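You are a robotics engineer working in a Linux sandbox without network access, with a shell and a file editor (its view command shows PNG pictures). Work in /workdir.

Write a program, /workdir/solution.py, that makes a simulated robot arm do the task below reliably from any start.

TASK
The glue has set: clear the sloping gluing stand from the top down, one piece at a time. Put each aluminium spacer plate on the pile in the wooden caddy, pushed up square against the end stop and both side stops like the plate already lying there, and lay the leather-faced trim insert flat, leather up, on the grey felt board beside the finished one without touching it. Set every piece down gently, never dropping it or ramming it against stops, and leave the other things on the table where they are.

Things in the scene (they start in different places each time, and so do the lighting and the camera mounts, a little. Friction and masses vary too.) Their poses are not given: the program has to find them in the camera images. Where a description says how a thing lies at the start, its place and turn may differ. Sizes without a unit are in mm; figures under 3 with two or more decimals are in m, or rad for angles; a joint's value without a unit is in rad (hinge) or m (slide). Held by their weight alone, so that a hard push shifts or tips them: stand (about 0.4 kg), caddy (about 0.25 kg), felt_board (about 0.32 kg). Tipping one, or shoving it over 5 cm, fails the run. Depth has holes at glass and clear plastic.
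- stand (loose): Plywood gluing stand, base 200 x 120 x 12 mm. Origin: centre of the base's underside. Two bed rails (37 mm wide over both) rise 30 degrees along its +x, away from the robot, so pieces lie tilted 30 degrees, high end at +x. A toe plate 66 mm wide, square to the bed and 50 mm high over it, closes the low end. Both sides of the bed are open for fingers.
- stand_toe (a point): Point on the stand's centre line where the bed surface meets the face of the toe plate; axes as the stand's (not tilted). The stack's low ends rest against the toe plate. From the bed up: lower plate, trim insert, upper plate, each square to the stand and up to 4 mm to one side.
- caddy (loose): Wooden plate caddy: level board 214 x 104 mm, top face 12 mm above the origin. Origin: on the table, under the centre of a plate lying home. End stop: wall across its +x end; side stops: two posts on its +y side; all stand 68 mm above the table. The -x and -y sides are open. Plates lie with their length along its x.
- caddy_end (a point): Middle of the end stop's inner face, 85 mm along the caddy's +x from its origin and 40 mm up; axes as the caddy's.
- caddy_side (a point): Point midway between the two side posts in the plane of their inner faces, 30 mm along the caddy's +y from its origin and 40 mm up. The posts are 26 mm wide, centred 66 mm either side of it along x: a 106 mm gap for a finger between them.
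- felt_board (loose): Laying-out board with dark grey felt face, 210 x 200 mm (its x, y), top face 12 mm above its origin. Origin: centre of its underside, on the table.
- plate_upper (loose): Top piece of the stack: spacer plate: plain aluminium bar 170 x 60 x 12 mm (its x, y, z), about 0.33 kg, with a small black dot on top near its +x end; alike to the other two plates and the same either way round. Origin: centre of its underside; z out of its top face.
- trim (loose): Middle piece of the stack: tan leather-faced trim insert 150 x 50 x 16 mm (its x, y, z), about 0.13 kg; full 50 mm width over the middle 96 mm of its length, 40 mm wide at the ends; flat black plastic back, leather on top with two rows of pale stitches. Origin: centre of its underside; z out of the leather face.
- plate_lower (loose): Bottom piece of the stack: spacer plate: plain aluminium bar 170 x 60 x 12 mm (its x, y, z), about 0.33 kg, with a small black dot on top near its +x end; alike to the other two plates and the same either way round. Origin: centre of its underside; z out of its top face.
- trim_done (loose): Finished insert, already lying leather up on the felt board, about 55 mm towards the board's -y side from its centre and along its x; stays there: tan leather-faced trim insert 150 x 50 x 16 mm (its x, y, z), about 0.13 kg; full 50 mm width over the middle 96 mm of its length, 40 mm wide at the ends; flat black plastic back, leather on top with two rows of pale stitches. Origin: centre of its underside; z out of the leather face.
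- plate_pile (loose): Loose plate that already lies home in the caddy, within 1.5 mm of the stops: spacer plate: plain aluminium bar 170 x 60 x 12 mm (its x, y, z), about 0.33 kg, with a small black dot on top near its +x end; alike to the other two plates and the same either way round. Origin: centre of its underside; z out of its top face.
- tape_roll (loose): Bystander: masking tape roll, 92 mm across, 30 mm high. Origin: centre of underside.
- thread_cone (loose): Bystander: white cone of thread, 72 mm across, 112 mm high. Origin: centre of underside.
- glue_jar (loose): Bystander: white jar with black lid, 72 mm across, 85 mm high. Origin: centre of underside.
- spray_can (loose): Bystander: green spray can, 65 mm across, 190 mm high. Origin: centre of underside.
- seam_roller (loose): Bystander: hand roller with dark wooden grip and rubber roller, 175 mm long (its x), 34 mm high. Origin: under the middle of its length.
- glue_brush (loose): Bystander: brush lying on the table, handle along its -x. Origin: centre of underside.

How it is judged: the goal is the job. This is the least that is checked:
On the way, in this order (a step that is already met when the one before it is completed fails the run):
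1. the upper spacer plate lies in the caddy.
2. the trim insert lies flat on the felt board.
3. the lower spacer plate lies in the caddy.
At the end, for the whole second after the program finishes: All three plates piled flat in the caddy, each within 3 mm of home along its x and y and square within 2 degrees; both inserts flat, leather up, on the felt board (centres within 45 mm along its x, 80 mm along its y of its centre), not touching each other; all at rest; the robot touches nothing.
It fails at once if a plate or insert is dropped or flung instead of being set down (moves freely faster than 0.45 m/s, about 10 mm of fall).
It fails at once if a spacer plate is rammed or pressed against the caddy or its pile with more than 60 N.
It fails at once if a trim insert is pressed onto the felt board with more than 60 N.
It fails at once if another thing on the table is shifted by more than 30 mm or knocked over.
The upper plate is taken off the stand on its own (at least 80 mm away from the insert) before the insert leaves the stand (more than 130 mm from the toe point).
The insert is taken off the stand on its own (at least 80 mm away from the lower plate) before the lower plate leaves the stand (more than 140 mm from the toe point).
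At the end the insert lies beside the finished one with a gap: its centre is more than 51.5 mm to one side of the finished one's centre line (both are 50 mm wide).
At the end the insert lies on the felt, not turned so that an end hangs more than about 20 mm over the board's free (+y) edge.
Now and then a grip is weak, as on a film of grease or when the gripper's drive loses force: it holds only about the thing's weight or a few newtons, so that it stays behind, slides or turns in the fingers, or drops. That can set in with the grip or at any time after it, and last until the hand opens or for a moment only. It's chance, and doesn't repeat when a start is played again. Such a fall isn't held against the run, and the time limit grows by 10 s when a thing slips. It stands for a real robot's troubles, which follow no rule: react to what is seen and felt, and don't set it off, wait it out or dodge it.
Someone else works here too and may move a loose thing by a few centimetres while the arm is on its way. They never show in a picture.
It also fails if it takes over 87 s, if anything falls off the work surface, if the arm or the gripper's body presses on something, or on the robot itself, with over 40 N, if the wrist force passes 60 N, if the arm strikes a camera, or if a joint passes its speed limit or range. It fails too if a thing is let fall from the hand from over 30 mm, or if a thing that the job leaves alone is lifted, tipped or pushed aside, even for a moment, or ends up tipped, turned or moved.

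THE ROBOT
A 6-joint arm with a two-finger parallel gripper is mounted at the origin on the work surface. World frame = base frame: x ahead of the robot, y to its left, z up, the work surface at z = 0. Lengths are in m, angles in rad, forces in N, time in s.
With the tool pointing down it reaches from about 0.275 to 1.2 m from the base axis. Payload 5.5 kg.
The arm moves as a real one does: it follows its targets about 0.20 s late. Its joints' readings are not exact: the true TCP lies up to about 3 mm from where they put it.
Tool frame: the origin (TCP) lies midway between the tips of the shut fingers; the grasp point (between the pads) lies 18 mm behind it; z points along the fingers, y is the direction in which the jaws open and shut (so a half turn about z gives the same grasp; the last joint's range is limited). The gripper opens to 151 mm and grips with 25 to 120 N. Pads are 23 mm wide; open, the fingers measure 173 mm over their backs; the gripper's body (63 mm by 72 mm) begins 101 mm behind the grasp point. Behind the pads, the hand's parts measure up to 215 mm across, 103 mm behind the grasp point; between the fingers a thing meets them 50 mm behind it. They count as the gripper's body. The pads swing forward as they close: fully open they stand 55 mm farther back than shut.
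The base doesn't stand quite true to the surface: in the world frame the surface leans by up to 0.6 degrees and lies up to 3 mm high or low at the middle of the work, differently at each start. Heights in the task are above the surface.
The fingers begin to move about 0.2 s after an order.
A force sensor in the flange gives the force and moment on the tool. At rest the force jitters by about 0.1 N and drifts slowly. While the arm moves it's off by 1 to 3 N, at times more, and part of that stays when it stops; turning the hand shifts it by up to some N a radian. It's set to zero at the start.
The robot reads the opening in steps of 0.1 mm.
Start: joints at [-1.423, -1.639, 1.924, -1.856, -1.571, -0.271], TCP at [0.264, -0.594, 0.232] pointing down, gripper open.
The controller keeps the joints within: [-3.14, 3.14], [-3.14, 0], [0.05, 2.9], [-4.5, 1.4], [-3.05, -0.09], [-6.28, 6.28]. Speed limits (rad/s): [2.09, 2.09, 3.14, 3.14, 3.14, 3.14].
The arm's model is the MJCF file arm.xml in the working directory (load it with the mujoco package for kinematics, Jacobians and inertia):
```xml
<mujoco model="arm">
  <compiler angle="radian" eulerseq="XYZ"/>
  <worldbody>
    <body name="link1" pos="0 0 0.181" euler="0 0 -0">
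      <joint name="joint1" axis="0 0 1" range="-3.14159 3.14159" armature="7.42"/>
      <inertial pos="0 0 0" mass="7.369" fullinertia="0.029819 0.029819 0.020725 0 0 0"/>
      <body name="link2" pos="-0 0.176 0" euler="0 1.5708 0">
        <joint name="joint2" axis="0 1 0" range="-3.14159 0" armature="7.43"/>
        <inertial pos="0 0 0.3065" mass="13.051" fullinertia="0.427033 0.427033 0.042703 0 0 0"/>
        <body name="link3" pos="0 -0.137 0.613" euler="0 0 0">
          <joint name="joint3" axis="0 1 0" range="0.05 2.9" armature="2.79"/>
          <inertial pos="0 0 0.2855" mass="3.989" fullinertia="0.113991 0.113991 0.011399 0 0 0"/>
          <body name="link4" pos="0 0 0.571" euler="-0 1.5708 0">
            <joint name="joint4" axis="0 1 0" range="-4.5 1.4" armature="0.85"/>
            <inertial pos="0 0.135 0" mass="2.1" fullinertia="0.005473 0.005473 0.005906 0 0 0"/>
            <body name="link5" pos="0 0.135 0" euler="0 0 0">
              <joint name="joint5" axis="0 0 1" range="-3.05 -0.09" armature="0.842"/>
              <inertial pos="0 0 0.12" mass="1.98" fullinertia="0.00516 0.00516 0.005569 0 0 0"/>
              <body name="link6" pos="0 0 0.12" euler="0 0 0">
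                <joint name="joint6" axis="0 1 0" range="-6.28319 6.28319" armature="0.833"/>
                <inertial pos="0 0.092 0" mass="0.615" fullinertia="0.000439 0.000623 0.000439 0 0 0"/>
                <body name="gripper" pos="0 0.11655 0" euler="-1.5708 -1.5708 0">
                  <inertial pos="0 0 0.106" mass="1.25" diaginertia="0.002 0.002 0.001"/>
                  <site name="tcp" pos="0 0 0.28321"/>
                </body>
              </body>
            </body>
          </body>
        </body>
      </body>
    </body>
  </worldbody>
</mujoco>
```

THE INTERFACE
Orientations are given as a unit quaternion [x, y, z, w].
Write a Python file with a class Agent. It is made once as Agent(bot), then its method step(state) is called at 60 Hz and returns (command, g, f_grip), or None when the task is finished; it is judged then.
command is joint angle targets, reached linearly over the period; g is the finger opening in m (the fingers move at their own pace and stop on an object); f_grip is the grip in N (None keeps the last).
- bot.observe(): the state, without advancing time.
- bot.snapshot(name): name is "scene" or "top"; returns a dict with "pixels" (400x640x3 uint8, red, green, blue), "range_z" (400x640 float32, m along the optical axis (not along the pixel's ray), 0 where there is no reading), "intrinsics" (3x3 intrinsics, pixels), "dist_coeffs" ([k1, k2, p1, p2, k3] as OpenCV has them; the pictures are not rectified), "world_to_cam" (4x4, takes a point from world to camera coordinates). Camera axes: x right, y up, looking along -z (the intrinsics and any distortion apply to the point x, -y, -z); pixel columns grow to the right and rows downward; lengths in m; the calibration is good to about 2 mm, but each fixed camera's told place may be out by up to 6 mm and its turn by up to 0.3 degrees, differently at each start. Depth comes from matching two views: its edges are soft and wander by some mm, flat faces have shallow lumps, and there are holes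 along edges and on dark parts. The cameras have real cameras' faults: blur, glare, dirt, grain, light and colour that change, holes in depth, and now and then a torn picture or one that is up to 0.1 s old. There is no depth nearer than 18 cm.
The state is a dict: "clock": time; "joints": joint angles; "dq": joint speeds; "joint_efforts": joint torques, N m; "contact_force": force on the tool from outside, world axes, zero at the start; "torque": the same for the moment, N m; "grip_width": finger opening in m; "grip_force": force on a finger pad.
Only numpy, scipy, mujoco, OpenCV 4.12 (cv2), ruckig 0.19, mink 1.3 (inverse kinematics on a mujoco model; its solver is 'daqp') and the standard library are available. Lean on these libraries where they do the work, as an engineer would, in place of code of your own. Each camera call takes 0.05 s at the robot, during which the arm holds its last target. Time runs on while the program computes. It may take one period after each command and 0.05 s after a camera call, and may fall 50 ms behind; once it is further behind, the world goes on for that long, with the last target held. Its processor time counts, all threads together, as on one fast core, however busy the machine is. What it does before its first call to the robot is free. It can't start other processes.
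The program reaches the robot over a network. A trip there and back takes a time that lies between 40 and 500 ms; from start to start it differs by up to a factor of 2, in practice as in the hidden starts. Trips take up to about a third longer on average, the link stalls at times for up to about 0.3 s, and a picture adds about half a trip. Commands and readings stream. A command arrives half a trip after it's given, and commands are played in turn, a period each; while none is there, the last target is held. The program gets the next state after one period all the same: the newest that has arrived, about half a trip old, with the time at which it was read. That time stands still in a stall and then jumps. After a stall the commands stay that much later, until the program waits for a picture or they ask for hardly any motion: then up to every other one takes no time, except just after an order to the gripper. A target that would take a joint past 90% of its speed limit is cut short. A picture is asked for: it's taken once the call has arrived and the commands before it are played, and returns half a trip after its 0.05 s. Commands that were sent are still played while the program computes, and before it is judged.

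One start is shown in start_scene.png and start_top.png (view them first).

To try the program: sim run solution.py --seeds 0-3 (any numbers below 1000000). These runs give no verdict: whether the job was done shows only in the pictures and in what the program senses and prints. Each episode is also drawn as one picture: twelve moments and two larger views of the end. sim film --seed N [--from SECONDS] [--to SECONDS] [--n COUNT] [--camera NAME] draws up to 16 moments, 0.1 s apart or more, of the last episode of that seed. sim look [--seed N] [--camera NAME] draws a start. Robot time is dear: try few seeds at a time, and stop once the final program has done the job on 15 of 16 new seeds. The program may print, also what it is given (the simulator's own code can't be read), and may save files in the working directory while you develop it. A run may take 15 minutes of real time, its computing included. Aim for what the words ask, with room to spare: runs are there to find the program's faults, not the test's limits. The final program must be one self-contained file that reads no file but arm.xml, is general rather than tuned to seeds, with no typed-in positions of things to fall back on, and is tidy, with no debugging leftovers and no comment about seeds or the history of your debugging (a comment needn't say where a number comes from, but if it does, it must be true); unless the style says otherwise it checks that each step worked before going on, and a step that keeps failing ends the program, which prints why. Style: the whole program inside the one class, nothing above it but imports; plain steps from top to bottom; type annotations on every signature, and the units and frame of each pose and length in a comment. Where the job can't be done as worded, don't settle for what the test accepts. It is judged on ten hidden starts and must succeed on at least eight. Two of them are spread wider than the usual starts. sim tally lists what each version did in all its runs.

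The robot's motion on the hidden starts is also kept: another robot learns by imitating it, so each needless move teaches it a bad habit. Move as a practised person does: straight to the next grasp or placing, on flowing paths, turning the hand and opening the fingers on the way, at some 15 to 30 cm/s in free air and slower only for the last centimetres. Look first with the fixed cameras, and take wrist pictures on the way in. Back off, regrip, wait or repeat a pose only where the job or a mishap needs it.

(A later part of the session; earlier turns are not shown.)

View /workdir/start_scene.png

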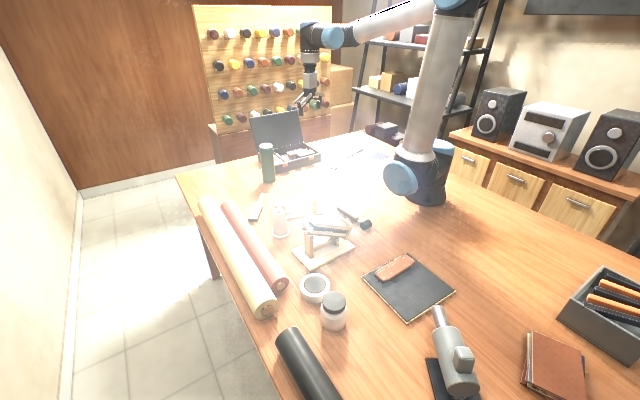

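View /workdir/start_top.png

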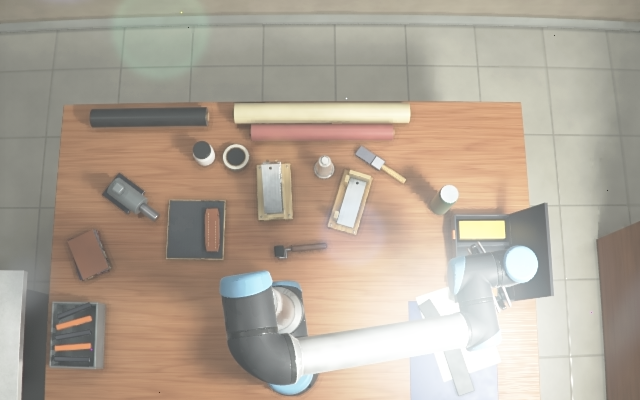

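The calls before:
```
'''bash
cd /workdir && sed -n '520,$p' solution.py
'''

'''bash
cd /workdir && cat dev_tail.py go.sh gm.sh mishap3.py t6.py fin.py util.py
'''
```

```text
        """Moves through the goals; `free` (N) is the upward force to expect with nothing in the way."""
        for _ in self.follow(self.path(goals, speed), self.opening):
            yield
            self.check_free(free)

    def travel(self, goal: np.ndarray, opening: float) -> Iterator[None]:
        """Lifts off and crosses to `goal`, no higher than the things on the way demand."""
        if np.linalg.norm((goal - self.target)[:2, 3]) < 0.03 and self.target[2, 3] > goal[2, 3] - 0.02:
            self.opening = opening
            yield from self.move([goal])
            return
        ground = self.obstacle_map()
        length, width, _ = self.size(self.held) if self.held else (0.024, 0.11, 0.0)
        # m, hand frame: the underside of the piece or the fingertips, then the knuckles.
        body = [(x * length / 2, y * width / 2, 0) for x in np.linspace(-1, 1, 7) for y in (-1, 0, 1)]
        body = np.array(body + [(0, y, 0.09) for y in (-0.08, 0.08)])
        lift = self.HOVER if self.target[2, 3] < 0.2 else 0.0
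        best = (np.inf, None)
        for level in np.arange(0.10, 0.31, 0.02):  # m, least world z of the crossing
            leave = self.raised(self.target, max(lift, level - self.target[2, 3]))
            arrive = self.raised(goal, max(0.0, level - goal[2, 3]))
            poses = self.keep_off_base(self.path([leave, arrive, goal], self.SPEED))
            xy = poses[:, :2, 3]
            away = np.minimum(*(np.linalg.norm(xy - end, axis=1) for end in xy[[0, -1]])) > 0.015
            points = body @ poses[away, :3, :3].transpose(0, 2, 1) + poses[away, None, :3, 3]
            i, j = self.cells(points.reshape(-1, 3)).T
            depth = np.max(ground[i, j] + 0.018 - points[..., 2].ravel(), initial=0.0)
            if depth < best[0] - 1e-3:
                best = (depth, poses)
            if depth <= 0:
                break
        yield from self.follow(best[1], opening)

    def step_aside(self, spot: np.ndarray) -> Iterator[None]:
        """Swings the arm up and to the right of a pose, where it hides it from neither camera."""
        swing = self.frame(yaw=-0.26 / np.linalg.norm(spot[:2, 3]))
        yield from self.travel(swing @ self.frame(*spot[:2, 3], 0.26, yaw=self.heading(self.target)), self.opening)

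    def keep_off_base(self, poses: np.ndarray) -> np.ndarray:
        """Bows a path outwards where the wrist would come too near the base axis."""
        wrist = poses[:, :2, 3] + self.WRIST * poses[:, :2, 2]  # m, world x, y
        radius = np.linalg.norm(wrist, axis=1)
        lack = (min(0.32, radius[0], radius[-1]) - radius).clip(0)
        if lack.max() > 0.005:
            gone = np.r_[0, np.cumsum(np.linalg.norm(np.diff(wrist, axis=0), axis=1))]
            worst = lack.argmax()
            bow = np.sin(np.interp(gone, [0, gone[worst], gone[-1]], [0, np.pi / 2, np.pi])) ** 2
            poses[:, :2, 3] += np.outer(bow, wrist[worst] / radius[worst] * lack[worst])
        return poses

    def follow(self, poses: np.ndarray, opening: float) -> Iterator[None]:
        """Plays a path; the fingers go to `opening` once the hand is clear of its start."""
        for k, pose in enumerate(poses):
            self.target = pose
            if np.linalg.norm(pose[:3, 3] - poses[0, :3, 3]) > 0.08 or k == len(poses) - 1:
                self.opening = opening
            yield
            try:
                self.check_grip()
            except RuntimeError:
                for ahead in np.cumsum(np.linspace(1, 0, 24)):  # brake along the path
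                    index = min(k + ahead, len(poses) - 1.001)
                    self.target = poses[int(index)].copy()
                    self.target[:3, 3] += index % 1 * (poses[int(index) + 1] - self.target)[:3, 3]
                    yield
                raise

    def obstacle_map(self) -> np.ndarray:
        """Height (m) of what stands on the table, widened for safety."""
        ground = np.zeros(self.CELLS)
        ground[tuple(self.cells(self.clutter).T)] = self.clutter[:, 2]
        ground = cv2.dilate(ground, np.ones((5, 5), np.uint8))
        for name in self.pose.keys() - {self.held}:
            points = self.apply(self.pose[name], self.shape[name].edges.reshape(-1, 3))
            np.maximum.at(ground, tuple(self.cells(points).T), points[:, 2])
        return cv2.dilate(ground, np.ones((5, 5), np.uint8))

    # ------------------------------------------------------------------- seeing

    def look(self) -> list[SimpleNamespace]:
        """Takes a picture with each camera."""
        views = [self.view(name, self.bot.snapshot(name)) for name in self.camera_fix]
        self.state = self.bot.observe()
        self.robot = self.robot_spheres()
        if self.held:
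            self.pose[self.held] = self.target @ self.hold
        return views

    def view(self, name: str, shot: dict) -> SimpleNamespace:
        return SimpleNamespace(
            name=name,
            rgb=shot["pixels"].astype(np.float32),
            depth=shot["range_z"],
            matrix=shot["intrinsics"],
            distortion=shot["dist_coeffs"],
            told=self.flip @ shot["world_to_cam"],  # world to camera, OpenCV's axes
        )

    def unshaded(self, views: Sequence[SimpleNamespace]) -> list[SimpleNamespace]:
        """Copies of the views that show only how red or grey things are, which shadows hardly change."""
        copies = [SimpleNamespace(**vars(view)) for view in views]
        for view in copies:
            red, _, blue = cv2.split(view.rgb)
            view.rgb = cv2.merge([200 * (red - blue) / (red + blue + 20)] * 3)
        return copies

    def survey(self) -> None:
        """Finds the three stations and maps the bystanders."""
        for _ in range(3):
            self.camera_fix = {name: np.eye(4) for name in self.camera_fix}
            views = self.look()
            clouds = [self.levelled_cloud(view) for view in views]
            summed = self.height_sums(np.vstack(clouds))
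            height = np.where(summed[..., 1] > 0.5, summed[..., 0] / (summed[..., 1] + 1e-3), 0)
            self.find_stations(views[0], height, summed[..., 1] > 0.5)
            self.align_cameras(views)
            if all(self.contrast(views, self.members(station), self.pose) > self.VISIBLE for station in self.STATIONS):
                break
        else:
            raise RuntimeError("the stand, the caddy and the felt board cannot all be seen")
        self.first_view = views[0]
        self.clutter = self.bystanders(views, clouds)

    def bystanders(self, views: Sequence[SimpleNamespace], clouds: Sequence[np.ndarray]) -> np.ndarray:
        """Top points (m, one a map cell) of all that stands up and is neither station nor robot."""
        tall = [cloud[cloud[:, 2] > 0.05] for cloud in clouds]
        points = np.vstack([cloud[~self.behind_robot(view, cloud, 0.025)] for view, cloud in zip(views, tall)])
        for station in ("stand", "caddy"):
            local = self.apply(np.linalg.inv(self.pose[station]), points)
            points = points[(abs(local[:, :2]) > [0.125, 0.065]).any(1)]
        index, top, count = tuple(self.cells(points).T), np.zeros(self.CELLS), np.zeros(self.CELLS)
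        np.maximum.at(top, index, points[:, 2])
        np.add.at(count, index, 1)
        solid = (count > 1) & (cv2.blur(count, (3, 3)) > 1.5)  # stray points are sparse
        return np.c_[self.grid(0.0)[solid.ravel(), :2], top[solid]]

    def find_stations(self, top: SimpleNamespace, height: np.ndarray, measured: np.ndarray) -> None:
        """Matches templates on table maps, and lets the top picture's edges choose among the matches."""
        grid = self.grid(self.BOARD)
        pixels = self.project(top, grid).astype(np.float32).reshape(*self.CELLS, 2)
        brightness = np.log(cv2.remap(top.rgb[..., 0], pixels, None, cv2.INTER_LINEAR) + 10)
        in_sight = ~self.behind_robot(top, grid).reshape(self.CELLS)
        for station, image, valid in (
            ("stand", height, in_sight & measured),
            ("caddy", height, in_sight & measured),
            ("felt", brightness, in_sight & (height < 0.05)),
        ):
            fits = []
            for likeness, guess in self.candidates(station, image, valid):
                poses = self.group(station, guess)
                free = self.freedoms(list(poses), guess, x=0.021, y=0.018, yaw=0.12)
                fits.append((likeness + 1.5 * self.search([top], list(poses), poses, free, (15, 13, 9)), poses))
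            poses = max(fits, key=lambda fit: fit[0])[1]
            self.refine([top], list(poses), poses, self.freedoms(list(poses), poses[station], x=0.01, y=0.01, yaw=0.1))
            self.pose.update(poses)
            self.on.update({name: station for name in poses if name != station})

    def align_cameras(self, views: Sequence[SimpleNamespace]) -> None:
        """Adjusts the cameras, the table's lean and all poses together until the pictures agree."""
        names = list(self.pose)
        middle = self.frame(*np.mean([self.pose[station][:3, 3] for station in self.STATIONS], axis=0))
        free = self.freedoms(names, middle, z=0.002, roll=0.005, pitch=0.005)
        for view in views:
            mount = np.linalg.inv(view.told)
            aim = self.freedoms([view.name], mount, roll=0.025, pitch=0.025)
            if view.name == "scene":  # first bring it roughly onto the top camera's result
                self.search([view], names, self.pose, aim, (31, 31))
            for way in aim:
                way.span = 0.002
            free += aim + self.freedoms([view.name], mount, x=0.0025, y=0.0025, z=0.0025, yaw=0.002)
        # Shadows look like the dark felt's edges, so it is fitted by hue, starting from the insert on it.
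        hues = self.unshaded(views)
        self.slide(hues, ["done"], self.pose, 0.024, 0.16, 21)
        self.pose["felt"] = self.pose["done"] @ np.linalg.inv(self.group("felt", np.eye(4))["done"])
        leeway = self.freedoms(["felt"], self.pose["done"], x=0.014, y=0.010, yaw=0.1)
        self.search(hues, ["felt"], self.pose, leeway, (15, 11, 11))
        for station in self.STATIONS:
            free += self.freedoms(self.members(station), self.pose[station], x=0.02, y=0.02, yaw=0.1)
        for name in self.GOAL:
            free += self.freedoms([name], self.pose[name], y=0.0025)
        free += self.freedoms(["done"], self.pose["done"], x=0.005, y=0.005, yaw=0.04)
        self.refine(views, names, self.pose, free, (1.5, 1.2, 1.0, 0.8))

    def track(self, views: Sequence[SimpleNamespace], station: str) -> float:
        """Follows a station, and what lies on it, in case someone has moved it; returns its edge contrast."""
        names, best = self.members(station), dict(self.pose)
        score = self.slide(views, names, best, 0.004, 0.02, 5)
        if score < 0.24:
            to_beat = max(score + 0.04, self.VISIBLE + 0.03)  # it has more likely stayed
            for offset in itertools.product((0.0, -0.032, 0.032), (0.0, -0.032, 0.032), (-0.1, 0.1)):
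                poses = dict(self.pose)
                self.displace(poses, self.freedoms(names, poses[station], x=0, y=0, yaw=0), np.array(offset))
                if self.slide(views, names, poses, 0.020, 0.11, 15) > 0.7 * to_beat:
                    moved = self.slide(views, names, poses, 0.004, 0.04, 5)
                    if moved > to_beat:
                        score, to_beat, best = moved, moved, poses
        if score > self.VISIBLE:
            self.pose = best
            self.refine(views, names, best, self.freedoms(names, best[station], x=0.004, y=0.004, yaw=0.02))
        return score

    def track_piece(self, views: Sequence[SimpleNamespace], name: str) -> None:
        """Follows a piece on the stand, which may have been dragged or have fallen back askew."""
        views = [*views, *self.unshaded(views[:1])]
        stayed, moved = dict(self.pose), dict(self.pose)
        score = self.slide(views, [name], stayed, 0.003, 0.02, 5)
        if self.slide(views, [name], moved, 0.011, 0.11, 13) > score + 0.08:
            self.pose.update(moved)
        self.refine(views, [name], self.pose, self.freedoms([name], self.pose[name], x=0.001, y=0.004, yaw=0.02))

    def track_held(self, views: Sequence[SimpleNamespace]) -> None:
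        """Finds out whether the held piece has turned between the pads."""
        fits = []
        for pitch in np.radians([0, -6, 6, -13, 13, -20, 20, -27, 27, -34, 34]):
            poses = {**self.pose, self.held: self.target @ self.frame(pitch=pitch) @ self.hold}
            free = self.freedoms([self.held], poses[self.held], x=0.009, z=0.010, pitch=0.06 if pitch else 0.03)
            fits.append((self.search(views[1:], [self.held], poses, free, (9, 13, 5)), pitch + free[2].amount))
            if fits[0][0] > 0.38:
                return
        score, pitch = max(fits)
        if score > max(fits[0][0] + (0.07 if abs(pitch) < 0.18 else 0.13), 0.28):
            self.hold = self.frame(pitch=pitch) @ self.hold
            self.pose[self.held] = self.target @ self.hold

    def check_placed(self, views: Sequence[SimpleNamespace]) -> None:
        """Makes sure that the piece last put down has stayed there."""
        name, self.unchecked = self.unchecked, None
        if name is None:
            return
        self.track(views, self.on[name])
        stayed, moved = dict(self.pose), dict(self.pose)
        score = self.slide(views, [name], stayed, 0.012 if name == "trim" else 0.004, 0.035, 9)
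        if self.slide(views, [name], moved, 0.024, 0.2, 19) > score + 0.15:
            self.on[name] = "lost"
            raise RuntimeError(f"the {name} piece has not stayed in its place")
        if name == "trim":
            self.pose.update(stayed)

    def locate(self, views: Sequence[SimpleNamespace], name: str, spot: np.ndarray) -> tuple[float, np.ndarray]:
        """Best score and pose for a piece that fell near `spot` (m, world x, y)."""
        top, scene = views
        _, _, thickness = self.size(name)
        cloud = self.levelled_cloud(scene)
        cloud = cloud[np.linalg.norm(cloud[:, :2] - spot, axis=1) < 0.35]
        cloud[:, 2] += self.table_height()
        guesses = [self.last_rest[1], self.home(name)]
        for outline in self.new_outlines(top, name, spot):
            guesses += self.rest_poses(top, cloud, name, outline)

        views, fits = [top, scene, *self.unshaded([top])], [(0.0, np.eye(4))]
        for guess in guesses:
            poses = {**self.pose, name: guess}
            self.slide(views, [name], poses, 0.015, 0.15, 13)
            self.refine(views, [name], poses, self.freedoms([name], poses[name], x=0.004, y=0.004, yaw=0.05))
            pose = poses[name]
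            offsets = [(np.linalg.inv(pose) @ other)[:3, 3] for other in self.pose.values()]
            if any((abs(offset) < [0.03, 0.02, 0.007]).all() for offset in offsets):
                continue  # that is another piece
            local = self.apply(np.linalg.inv(pose), cloud)
< truncated lines 260-400 >
...(free, amounts):
            way.amount += amount
            twist, local = np.eye(6)[way.axis] * amount, np.eye(4)
            local[:3, :3], local[:3, 3] = cv2.Rodrigues(twist[3:])[0], twist[:3]
            change = way.pivot @ local @ np.linalg.inv(way.pivot)
            for name in way.names:
                if name in self.camera_fix:
                    self.camera_fix[name] = self.camera_fix[name] @ change
                else:
                    poses[name] = change @ poses[name]

    def profiles(self, view: SimpleNamespace, names: Sequence[str], poses: dict,
                 free: Sequence[SimpleNamespace], reach: float) -> SimpleNamespace:
        """Contrast across each visible edge, `reach` px to either side, and how each freedom shifts it."""
        edges = np.concatenate([self.apply(poses[name], self.shape[name].edges) for name in names])
        owner = np.concatenate([[name] * len(self.shape[name].edges) for name in names])
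        ends = self.project(view, edges)
        shown = self.visible(view, edges.mean(1), poses) & (np.linalg.norm(ends[:, 1] - ends[:, 0], axis=1) > 1.5)
        weight = shown.astype(float)
        shown[0] = True  # keeps the arrays from being empty
        middle, owner, ends, weight = edges[shown].mean(1), owner[shown], ends[shown], weight[shown]
        along = ends[:, 1] - ends[:, 0]
        length = np.linalg.norm(along, axis=1) + 1e-9
        normal = along[:, ::-1] * [1, -1] / length[:, None]

        half = int(reach / self.PIXEL_STEP)
        offsets = np.arange(-half - 1, half + 2) * self.PIXEL_STEP
        spots = ends[:, None, 0] + np.linspace(0.1, 0.9, 5)[:, None] * along[:, None]
        spots = (spots[:, :, None] + offsets[:, None] * normal[:, None, None]).astype(np.float32)
        colour = cv2.remap(view.rgb, spots.reshape(len(middle), -1, 2), None, cv2.INTER_CUBIC,
                           borderMode=cv2.BORDER_REPLICATE).reshape(len(middle), 5, -1, 3).mean(1)
        slope = np.linalg.norm(colour[:, 2:] - colour[:, :-2], axis=2)
        scale = np.hypot(cv2.dilate(slope, np.ones((1, 7), np.uint8)), 1.5 * np.median(slope) + 2)

        here = self.project(view, middle)
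        gradient = np.stack([((self.project(view, middle + d) - here) * normal).sum(1) for d in np.eye(3) * 1e-4], 1)
        columns = []
        for way in free:
            axis = way.pivot[:3, way.axis % 3]
            motion = axis if way.axis < 3 else np.cross(axis, middle - way.pivot[:3, 3])
            columns.append(1e4 * (gradient * motion).sum(1) * (view.name in way.names or np.isin(owner, way.names)))
        return SimpleNamespace(slope=slope, contrast=(slope / scale) ** 2, offsets=offsets[1:-1],
                               weight=weight * np.minimum(length / 6, 1), jacobian=np.stack(columns, 1))

    def search(self, views: Sequence[SimpleNamespace], names: Sequence[str], poses: dict,
               free: Sequence[SimpleNamespace], counts: Sequence[int]) -> float:
        """Tries a grid over the freedoms' spans, keeps the best and returns its mean edge contrast."""
        axes = [np.linspace(-way.span, way.span, count) for way, count in zip(free, counts)]
        trials = np.stack(np.meshgrid(*axes), -1).reshape(-1, len(free)).astype(np.float32)
        score, weight = np.zeros(len(trials)), 5.0
        for view in views:
            found = self.profiles(view, names, poses, free, 12)
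            gain = ((found.contrast - found.contrast.mean(1, keepdims=True)) * found.weight[:, None]).astype(np.float32)
            gain[:, [0, -1]] = 0
            rows, columns = gain.shape
            index = (trials @ (found.jacobian.T / self.PIXEL_STEP).astype(np.float32) + columns / 2).clip(0, columns - 1)
            score += gain.ravel()[index.astype(np.int32) + np.arange(rows, dtype=np.int32) * columns].sum(1)
            weight += found.weight.sum()
        self.displace(poses, free, trials[score.argmax()])
        return float(score.max() / weight)

    def slide(self, views: Sequence[SimpleNamespace], names: Sequence[str], poses: dict,
              reach: float, turn: float, count: int) -> float:
        """Searches in the first thing's own plane, `reach` (m) and `turn` (rad) to either side."""
        free = self.freedoms(names, poses[names[0]], x=reach, y=reach, yaw=turn)
        return self.search(views, names, poses, free, (count, count, 3 + 2 * int(turn / 0.04)))

    def contrast(self, views: Sequence[SimpleNamespace], names: Sequence[str], poses: dict) -> float:
        """Mean edge contrast of things as they are posed."""
        return self.search(views, names, poses, self.freedoms(names, np.eye(4), x=0.0), (1,))

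    def refine(self, views: Sequence[SimpleNamespace], names: Sequence[str], poses: dict,
               free: Sequence[SimpleNamespace], gates: Sequence[float] = (1.3, 0.9)) -> None:
        """Pulls the edges onto contrast peaks within each gate (px); spans are standard deviations."""
        prior = np.array([way.span for way in free]) ** -2.0
        for gate in gates:
            total = np.array([way.amount for way in free])
            found = [self.profiles(view, names, poses, free, 5) for view in views]
            jacobian, slope, contrast, weight = (
                np.concatenate([getattr(f, key) for f in found]) for key in ("jacobian", "slope", "contrast", "weight"))
            a, b, c = slope[:, :-2], slope[:, 1:-1], slope[:, 2:]
            peaks = contrast[:, 1:-1] * ((b >= a) & (b > c))
            at = found[0].offsets[1:-1] + self.PIXEL_STEP * ((c - a) / (4 * b - 2 * a - 2 * c).clip(1e-6)).clip(-0.5, 0.5)
            amounts = np.zeros(len(free))
            for _ in range(4):
                pull = peaks * np.exp(-0.5 * ((at - (jacobian @ amounts)[:, None]) / gate) ** 2)
                pull *= weight[:, None] / (pull.sum(1, keepdims=True) + 0.3) / self.EDGE_NOISE**2
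                stiffness = jacobian.T @ (jacobian * pull.sum(1, keepdims=True)) + np.diag(prior)
                amounts = np.linalg.solve(stiffness, jacobian.T @ (pull * at).sum(1) - prior * total)
            self.displace(poses, free, amounts)

    def extrinsics(self, view: SimpleNamespace) -> np.ndarray:
        return view.told @ self.camera_fix[view.name]

    def project(self, view: SimpleNamespace, points: np.ndarray) -> np.ndarray:
        """World points (m) to pixels; only the lenses' radial distortion matters."""
        local = self.apply(self.extrinsics(view), points)
        ray = local[..., :2] / local[..., 2:]
        r2 = ray[..., :1] ** 2 + ray[..., 1:] ** 2
        k1, k2, _, _, k3 = view.distortion
        return ray * (1 + r2 * (k1 + r2 * (k2 + r2 * k3))) * np.diag(view.matrix)[:2] + view.matrix[:2, 2]

    def visible(self, view: SimpleNamespace, points: np.ndarray, poses: dict) -> np.ndarray:
        """Whether neither a model nor the robot hides each world point."""
        sight = np.linalg.inv(self.extrinsics(view))[:3, 3] - points
        enter, leave = self.crossings(poses, points, sight)
        return ~(enter.clip(0) < leave).any(0) & ~self.behind_robot(view, points)

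    def crossings(self, poses: dict, points: np.ndarray, directions: np.ndarray) -> tuple[np.ndarray, np.ndarray]:
        """Where lines through world points enter and leave each prism, shrunk by 0.4 mm."""
        faces = np.concatenate([self.shape[name].faces @ np.linalg.inv(pose) for name, pose in poses.items()])
        rate = faces[..., :3] @ directions.T + 1e-12
        at = -(faces[..., :3] @ points.T + faces[..., 3:] + 0.0004) / rate
        return np.where(rate < 0, at, -9).max(1), np.where(rate > 0, at, 9).min(1)

    def behind_robot(self, view: SimpleNamespace, points: np.ndarray, margin: float = 0.0) -> np.ndarray:
        """Whether the robot, thickened by `margin` (m), hides each world point."""
        eye = np.linalg.inv(self.extrinsics(view))[:3, 3]
        distance = np.linalg.norm(points - eye, axis=1, keepdims=True)
        centres, radii = self.robot[:, :3] - eye, self.robot[:, 3] + margin
        along = (points - eye) / distance @ centres.T
        return (((centres**2).sum(1) - along**2 < radii**2) & (along < distance + radii)).any(1)

    def robot_spheres(self) -> np.ndarray:
        """Spheres that cover the robot: world x, y, z and radius (m)."""
        hand, data = self.hand_pose(), self.sensed.data
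        elbow = data.xpos[3] + 0.137 * data.xaxis[2]
        chain = [np.zeros(3), *data.xpos[1:3], elbow, *data.xpos[3:8], self.apply(hand, np.array([0, 0, 0.14]))]
        limbs = list(zip(chain, chain[1:], (0.10, 0.10, 0.08, 0.08, 0.062, 0.062, 0.058, 0.052, 0.05)))
        for side in (-1, 1):
            y = side * (self.state["grip_width"] / 2 + 0.006)
            tip, knuckle, root = self.apply(hand, np.array([[0, y, 0.018], [0, 1.3 * y, 0.07], [0, side * 0.03, 0.13]]))
            limbs += [(tip, knuckle, 0.016), (knuckle, root, 0.028)]
        return np.array([[*centre, radius] for a, b, radius in limbs
                         for centre in np.linspace(a, b, 2 + int(1.5 * np.linalg.norm(b - a) / radius))])

    # ------------------------------------------------------------------- models

    def build_models(self) -> None:
        """Prism models (m, each in its thing's frame) and the stations' map templates.

        Sizes that the task does not give were measured in camera pictures.
        """
        frame, box = self.frame, self.box
        self.bed = frame(-0.073, 0, 0.052, pitch=np.radians(-30))  # stand frame: at the toe, x up the slope
        half = [(-0.074, -0.019), (-0.048, -0.024), (0.048, -0.024), (0.074, -0.019)]  # inside the rounding
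        insert = [self.prism(half + [(-x, -y) for x, y in half], self.INSERT[2], frame())]
        plate = [box(*self.PLATE, frame())]
        stop = self.STOPS - self.BOARD
        prisms = {
            "stand": [box(0.200, 0.120, self.BOARD, frame()),
                      box(0.012, 0.066, 0.060, self.bed @ frame(-0.006, 0, -0.010)),  # toe plate
                      box(0.014, 0.037, 0.098, frame(0.063, 0, self.BOARD))],  # leg
            "caddy": [box(0.214, 0.104, self.BOARD, frame(0.004, 0.004)),
                      box(0.014, 0.078, stop, frame(0.092, -0.001, self.BOARD)),  # end stop
                      *(box(0.026, 0.014, stop, frame(x, 0.037, self.BOARD)) for x in (-0.066, 0.066))],
            "felt": [box(0.202, 0.192, self.BOARD, frame())],  # the felt, inside the board's rim
            "upper": plate, "lower": plate, "pile": plate, "trim": insert, "done": insert,
        }
        self.shape = {name: SimpleNamespace(edges=np.concatenate([edges for edges, _ in parts]),
                                            faces=np.array([faces for _, faces in parts]))
                      for name, parts in prisms.items()}
        self.templates = {station: [self.template(station, yaw) for yaw in self.YAWS]
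                          for station in self.STATIONS}

    def group(self, station: str, pose: np.ndarray) -> dict[str, np.ndarray]:
        """Poses of a station and of what lies on it at the start."""
        frame = self.frame
        lying = {  # in the station's frame
            "stand": {"lower": self.bed @ frame(0.085), "trim": self.bed @ frame(0.075, 0, 0.012),
                      "upper": self.bed @ frame(0.085, 0, 0.028)},
            "caddy": {"pile": frame(-0.0007, -0.0007, self.BOARD)},
            "felt": {"done": frame(0, -0.055, self.BOARD)},
        }[station]
        return {station: pose, **{name: pose @ local for name, local in lying.items()}}

    def template(self, station: str, yaw: float) -> tuple[np.ndarray, np.ndarray]:
        """A station from above (its height; for the felt, its darkness) and the window that counts."""
        xy = (np.indices((43, 43)).reshape(2, -1).T - 21) * self.CELL
        points = self.apply(self.frame(yaw=-yaw), np.c_[xy, np.zeros(len(xy))])  # station frame
        enter, leave = self.crossings(self.group(station, np.eye(4)), points, np.array([[0.0, 0.0, 1.0]]))
        values = np.where(leave > enter, leave, 0).max(0)
        window = (abs(points[:, :2]) < [0.125, 0.122 if station == "felt" else 0.07]).all(1)
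        if station == "felt":
            values = -1.0 * ((values > 0) & (values < self.BOARD))
        window = window.reshape(43, 43).astype(np.float32)
        return cv2.GaussianBlur(values.reshape(43, 43).astype(np.float32), (0, 0), 1.1) * window, window

    def box(self, length: float, width: float, height: float, pose: np.ndarray) -> tuple[np.ndarray, np.ndarray]:
        x, y = length / 2, width / 2
        return self.prism([(x, -y), (x, y), (-x, y), (-x, -y)], height, pose)

    def prism(self, outline: Sequence[tuple[float, float]], height: float,
              pose: np.ndarray) -> tuple[np.ndarray, np.ndarray]:
        """Short edge pieces and face planes of an anticlockwise outline raised from `pose`."""
        low, up = np.c_[outline, np.zeros(len(outline))], np.array([0, 0, height])
        following = np.roll(low, -1, axis=0)
        lines = [*zip(low, following), *zip(low + up, following + up), *(zip(low, low + up) if height > 0.03 else ())]
        edges = []
        for a, b in lines:
            points = np.linspace(a, b, max(1, round(np.linalg.norm(b - a) / 0.022)) + 1)
            edges += zip(points, points[1:])
        normals = np.cross(following - low, up)
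        normals /= np.linalg.norm(normals, axis=1, keepdims=True)
        faces = np.vstack([np.c_[normals, -(normals * low).sum(1)], [0, 0, 1, -height], [0, 0, -1, 0]])
        return self.apply(pose, np.array(edges)), np.resize(faces, (10, 4)) @ np.linalg.inv(pose)

    # ----------------------------------------------------------------- geometry

    def grid(self, z: float) -> np.ndarray:
        """World points (m) at the map cells' centres."""
        xy = self.CORNER + np.indices(self.CELLS).reshape(2, -1).T * self.CELL
        return np.c_[xy, np.full(len(xy), z)]

    def cells(self, points: np.ndarray) -> np.ndarray:
        """Map indices under world points (m)."""
        return np.rint((points[:, :2] - self.CORNER) / self.CELL).astype(int).clip(0, np.array(self.CELLS) - 1)

    @staticmethod
    def heading(pose: np.ndarray) -> float:
        """Angle (rad) of a pose's x axis about the world's z."""
        return float(np.arctan2(pose[1, 0], pose[0, 0]))

    def raised(self, pose: np.ndarray, height: float) -> np.ndarray:
        """The pose shifted along the world's z (m)."""
        return self.frame(z=height) @ pose

    @staticmethod
    def frame(x: float = 0.0, y: float = 0.0, z: float = 0.0,
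              yaw: float = 0.0, pitch: float = 0.0, roll: float = 0.0) -> np.ndarray:
        pose = np.eye(4)
        pose[:3, :3] = Rotation.from_euler("ZYX", [yaw, pitch, roll]).as_matrix()
        pose[:3, 3] = x, y, z
        return pose

    @staticmethod
    def apply(pose: np.ndarray, points: np.ndarray) -> np.ndarray:
        return points @ pose[:3, :3].T + pose[:3, 3]
```

```text

import pickle,time,sys
_Base=Agent;FINAL=True
class Agent(_Base):
    def __init__(s,bot):
        s.sl=[];s.log=[];s.snaps=[];s.id=time.time_ns();s.nsave=0
        super().__init__(bot)
    def view(s,name,shot):
        if name=='top': s.snaps.append(dict(pose=dict(s.pose),fix=dict(s.camera_fix),on=dict(s.on),T=s.target.copy(),held=s.held,hold=s.hold.copy(),rest=s.last_rest,off=dict(s.touch_offset)))
        s.snaps[-1][name]=shot;s.snaps[-1]['st']=s.bot.observe()
        return super().view(name,shot)
    def track(s,views,station):
        s.sl=[];a=s.pose[station];r=super().track(views,station);D=np.linalg.inv(a)@s.pose[station]
        print('%.1f track'%s.state['clock'],station,(D[:2,3]*1e3).round(1),round(np.degrees(D[1,0]),1),s.sl);return r
    def slide(s,views,names,poses,reach,turn,count):
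        r=super().slide(views,names,poses,reach,turn,count);s.sl.append(round(r,2));return r
    def track_piece(s,views,n):
        s.sl=[];a=s.pose[n];super().track_piece(views,n);D=np.linalg.inv(a)@s.pose[n];print('   piece',n,(D[:2,3]*1e3).round(1),round(np.degrees(D[1,0]),1),s.sl)
    def check_placed(s,views):
        n=s.unchecked
        try: super().check_placed(views)
        finally:
            if n:print('   placed',n,s.sl[-2:])
    def track_held(s,views):
        a=s.hold;super().track_held(views)
        if a is not s.hold: print('HOLD',s.hold.round(3))
    def locate(s,views,n,spot):
        r=super().locate(views,n,spot);print('%.1f LOCATE'%s.state['clock'],n,spot.round(3),round(r[0],2),r[1][:3,3].round(3),Rotation.from_matrix(r[1][:3,:3]).as_euler('ZYX',degrees=True).round(1));return r
    def place(s,n,r0):
        yield from super().place(n,r0)
        print('%.1f PUT'%s.state['clock'],n,{k:(v*1e3).round(1).tolist() for k,v in s.touch_offset.items()},'dw',round((s.gw-s.grip_width)*1e3,1),'along',round(-s.hold[0,3]*1e3),'crowd',round(s.crowding(s.target,s.opening)*1e3))
    def work(s):
        yield from super().work()
        if FINAL:
            yield from s.travel(s.frame(yaw=-.6)@s.frame(*s.target[:2,3],.26),s.opening);s.look()
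    def feel_down(s,f,d):
        if d==.015: print('   END CONTACT')
        return (yield from super().feel_down(f,d))
    def save(s):
        pickle.dump(dict(log=s.log,snaps=s.snaps[:15]+s.snaps[15:][-2:]),open('/workdir/data/run_%d.pkl'%s.id,'wb'))
    def step(s,st):
        if not s.log: print('/workdir/data/run_%d.pkl'%s.id)
        if st['grip_force']>55: s.gw=st['grip_width'] if s.held else s.__dict__.get('gw',0)
        r=super().step(st)
        g=s.steps;tag=''
        while g is not None and g.gi_frame is not None:
            if g.gi_code.co_name!='follow': tag=g.gi_code.co_name
            g=g.gi_yieldfrom
        s.log.append(dict(st,tag=tag,T=s.target.copy(),A=s.hand_pose(),g=s.opening))
        if r is None: s.save()
        elif st['clock']>84 and s.nsave<2: s.nsave=2;s.save()
        elif np.linalg.norm(st['contact_force'])>40 and s.nsave<1: s.nsave+=1;s.save()
        return r
#!/bin/bash
cat solution.py dev_tail.py > dev.py; ./run.sh dev.py $1 | grep -v -e 'data/run_' -e printed: -e drawn
cat solution.py dev_tail.py ${2:-mishap.py} > mis.py; ./run.sh mis.py $1 | grep -v -e 'data/run_' -e printed: -e drawn -e track -e '  piece' -e '^     \[' | sed "s/{'stand.*}//"

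_Dev=Agent;FINAL=False;CROOK=True
class Agent(_Dev):
    did=set()
    def choose_grip(s,n):
        w=super().choose_grip(n)
        if n=='lower' and 'tilt' not in s.did and CROOK:
            s.true_hold=s.hold;s.rng2=np.random.default_rng();p=s.rng2.choice([-.06,.06,.1]);print('CROOKED',p);s.hold=s.frame(pitch=p)@s.hold
        return w
    def way_clear(s,n,o):
        r=super().way_clear(n,o);print('CLEAR',r.round(3),s.fingers_blocked(n,s.grasp_pose(n),o),o,s.hold[0,3]);return r
    def place(s,n,r0):
        if n=='lower' and 'tilt' not in s.did and CROOK: s.did.add('tilt');s.hold=s.true_hold;s.grip_width+=.001
        if n not in s.did:
            s.did.add(n)
            if n==s.__dict__.setdefault('victim',str(np.random.default_rng().choice(['upper','trim']))):
                yield from s.move([s.target@s.frame(.004,.006,.002,.07)]);yield from s.settle();s.held=None
                yield from s.open_to(s.size(n)[1]+.02,s.size(n)[1]+.012);yield from s.move([s.raised(s.target,.07)])
                s.on[n]='lost';s.pose[n]=s.frame(0,.03,0)@s.target;raise RuntimeError('staged')
        yield from super().place(n,r0)
from util import *;from solution import Agent
import sys
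from scipy.spatial.transform import Rotation
np.set_printoptions(precision=3,suppress=True,linewidth=200)
ims=[]
for s in map(int,sys.argv[1:]):
    d=run(s)
    for sn in d['snaps']:
        n=[k for k,v in sn['on'].items() if v=='lost']
        if not n: continue
        n=n[0];a,vs=restore(Agent,sn);a.first_view=a.view('top',d['snaps'][0]['top']);a.last_rest=sn['rest'];a.clutter=np.zeros((0,3))
        spot=(a.frame(yaw=.26/np.linalg.norm(sn["T"][:2,3]))@sn['T'])[:2,3]
        for st in a.STATIONS:a.track(vs,st)
        sc,T=a.locate(vs,n,spot);a.pose[n]=T;print(s,n,round(sc,2),T[:3,3],Rotation.from_matrix(T[:3,:3]).as_euler('ZYX',degrees=True))
        dv=copy.copy(vs[1]);P=cloud(sn['scene'])[...,2];dv.rgb=hc(P,-.01,.08)[...,::-1].astype(np.float32)
        ims.append(np.hstack([draw(a,v,T[:3,3],5,45) for v in vs]+[draw(a,vs[1],T[:3,3],5,45,{'stand':a.pose['stand']}),draw(a,dv,T[:3,3],5,45)]))
cv2.imwrite('pics/z.png',np.vstack(ims))
from util import *;from solution import Agent
import sys
np.set_printoptions(precision=1,suppress=True,linewidth=200);ims=[];ov=[]
for s in map(int,sys.argv[1:]):
    d=run(s);a,vs=restore(Agent,d['snaps'][-1])
    a.track(vs,'caddy');a.refine(vs,['caddy'],a.pose,a.freedoms(['caddy'],a.pose['caddy'],x=.004,y=.004,yaw=.02));a.refine(vs,['lower'],a.pose,a.freedoms(['lower'],a.pose['lower'],x=.004,y=.004,yaw=.03),(1.5,1.2,1))
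    print(s,xyr(np.linalg.inv(a.pose['caddy'])@a.pose['lower']))
    c=a.pose['caddy'][:3,3]+[0,0,.03];e={'stand':a.pose['stand']}
    ims.append(np.vstack([draw(a,vs[0],c,6,38,e),draw(a,vs[1],c,6,38,e),draw(a,vs[0],a.pose['felt'][:3,3],6,38,e)]))
    A,B=[d['snaps'][i]['top']['pixels'][110:300,130:500].mean(2) for i in(0,-1)];ov.append(np.dstack([A/A.mean(),B/B.mean(),B/B.mean()])*120)
cv2.imwrite('pics/z.png',np.hstack(ims));cv2.imwrite('pics/z2.png',np.hstack(ov).clip(0,255))
import numpy as np, cv2, pickle
def load(s): return pickle.load(open(f'/workdir/data/s{s}.pkl','rb'))
def cloud(sn,z=None):
    z=sn['range_z'] if z is None else z
    v,u=np.mgrid[:400,:640]
    n=cv2.undistortPointsIter(np.stack([u,v],-1).reshape(-1,1,2).astype(np.float64),sn['intrinsics'],sn['dist_coeffs'],None,None,(3,30,1e-9)).reshape(400,640,2)
    pc=np.stack([n[...,0]*z,-n[...,1]*z,-z],-1)
    T=np.linalg.inv(sn['world_to_cam'])
    P=pc@T[:3,:3].T+T[:3,3]
    P[z==0]=np.nan
    return P
def proj(sn,P):
    T=sn['world_to_cam'];c=P@T[:3,:3].T+T[:3,3]
    x=c[...,0]/-c[...,2];y=c[...,1]/c[...,2]
    r=1+sn['dist_coeffs'][0]*(x*x+y*y);K=sn['intrinsics']
    return np.stack([K[0,0]*x*r+K[0,2],K[1,1]*y*r+K[1,2]],-1)
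def hc(h,lo=-.01,hi=.13):
    im=cv2.applyColorMap((np.clip((np.nan_to_num(h)-lo)/(hi-lo),0,1)*255).astype(np.uint8),cv2.COLORMAP_TURBO);im[np.isnan(h)]=0;return im
def plot(log,t0,t1,fn='pics/z.png',W=1800,rows=None):
    L=[l for l in log if t0<=l['clock']<=t1];t=np.array([l['clock'] for l in L]);ims=[]
    R=np.array([l['A'][:3,:3] for l in L]);F=np.einsum('nij,ni->nj',R,[l['contact_force'] for l in L]);M=np.einsum('nij,ni->nj',R,[l['torque'] for l in L])
    E=np.einsum('nij,ni->nj',R,[l['T'][:3,3]-l['A'][:3,3] for l in L])*1000
    A=np.array([l['A'][:3,3] for l in L]);C=np.array([l['T'][:3,3] for l in L])
    sp=np.linalg.norm(A[6:]-A[:-6],axis=1)/(t[6:]-t[:-6]+1e-6);sp=np.r_[[0]*3,sp,[0]*3].clip(0,.5)
    for name,Y in (('F hand',F.clip(-9,9)),('M hand',M.clip(-1,1)),('cmd-act mm',E.clip(-6,6)),('speed,z',np.c_[sp,A[:,2]]),('w,g,gf',np.array([[l['grip_width']*1000,l['g']*1000,l['grip_force']] for l in L]))):
        im=np.full((260,W,3),255,np.uint8);lo,hi=Y.min(),Y.max()+1e-9;X=(t-t0)/(t1-t0)*W
        st=10**np.floor(np.log10((hi-lo)/2))
        for v in np.arange(np.ceil(lo/st)*st,hi,st):
            y=int(250-(v-lo)/(hi-lo)*235);cv2.line(im,(0,y),(W,y),(225,)*3);cv2.putText(im,'%.3g'%round(v,6),(0,y),0,.35,(0,0,0))
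        for k in range(Y.shape[1]): cv2.polylines(im,[np.c_[X,250-(Y[:,k]-lo)/(hi-lo)*235].astype(np.int32)],False,[(0,0,255),(0,160,0),(255,0,0)][k])
        for i in range(1,len(L)):
            if L[i]['tag']!=L[i-1]['tag']: cv2.line(im,(int(X[i]),0),(int(X[i]),260),(190,)*3);cv2.putText(im,L[i]['tag'],(int(X[i]),22+10*(i%3)),0,.35,(0,0,0))
        for s in range(int(t0)+1,int(t1)+1): cv2.putText(im,str(s),(int((s-t0)/(t1-t0)*W),258),0,.35,(0,0,0))
        cv2.putText(im,name,(40,10),0,.45,(0,0,0));ims.append(im)
    cv2.imwrite(fn,np.vstack(ims))
import copy
class Bot:
    def __init__(s,d,i=0): s.d=d;s.i=i
    def observe(s): return s.d['state'] if 'state' in s.d else s.d['st']
    def snapshot(s,n):
        x=s.d[n];return x[s.i] if isinstance(x,list) else x
def draw(a,v,c,k=5,r=45,poses=None):
    poses=poses or a.pose
    c=a.project(v,np.array(c)).astype(int)-r
    im=cv2.warpAffine(v.rgb[...,::-1],np.array([[k,0,-c[0]*k],[0,k,-c[1]*k]],float),(2*r*k,2*r*k),flags=cv2.INTER_CUBIC).clip(0,255).astype(np.uint8)
    for n in poses:
        s=a.apply(poses[n],a.shape[n].edges);s=s[a.visible(v,s.mean(1),poses)]
        for p,q in ((a.project(v,s)-c)*k*16).astype(int): cv2.line(im,tuple(map(int,p)),tuple(map(int,q)),(255,0,255) if n in('stand','caddy','felt') else (0,200,0),1,cv2.LINE_AA,4)
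    return im
def xyr(T): return np.r_[T[:2,3]*1e3,np.degrees(np.arctan2(T[1,0],T[0,0]))]
def run(s): return pickle.load(open(f'/workdir/data/r{s}.pkl','rb'))
def restore(A,sn):
    a=A(Bot(sn));a.pose=dict(sn['pose']);a.camera_fix=dict(sn['fix']);a.on=dict(sn['on']);a.target=sn['T'];a.held=sn['held'];a.hold=sn['hold'];a.touch_offset=dict(sn['off']);return a,a.look()
```

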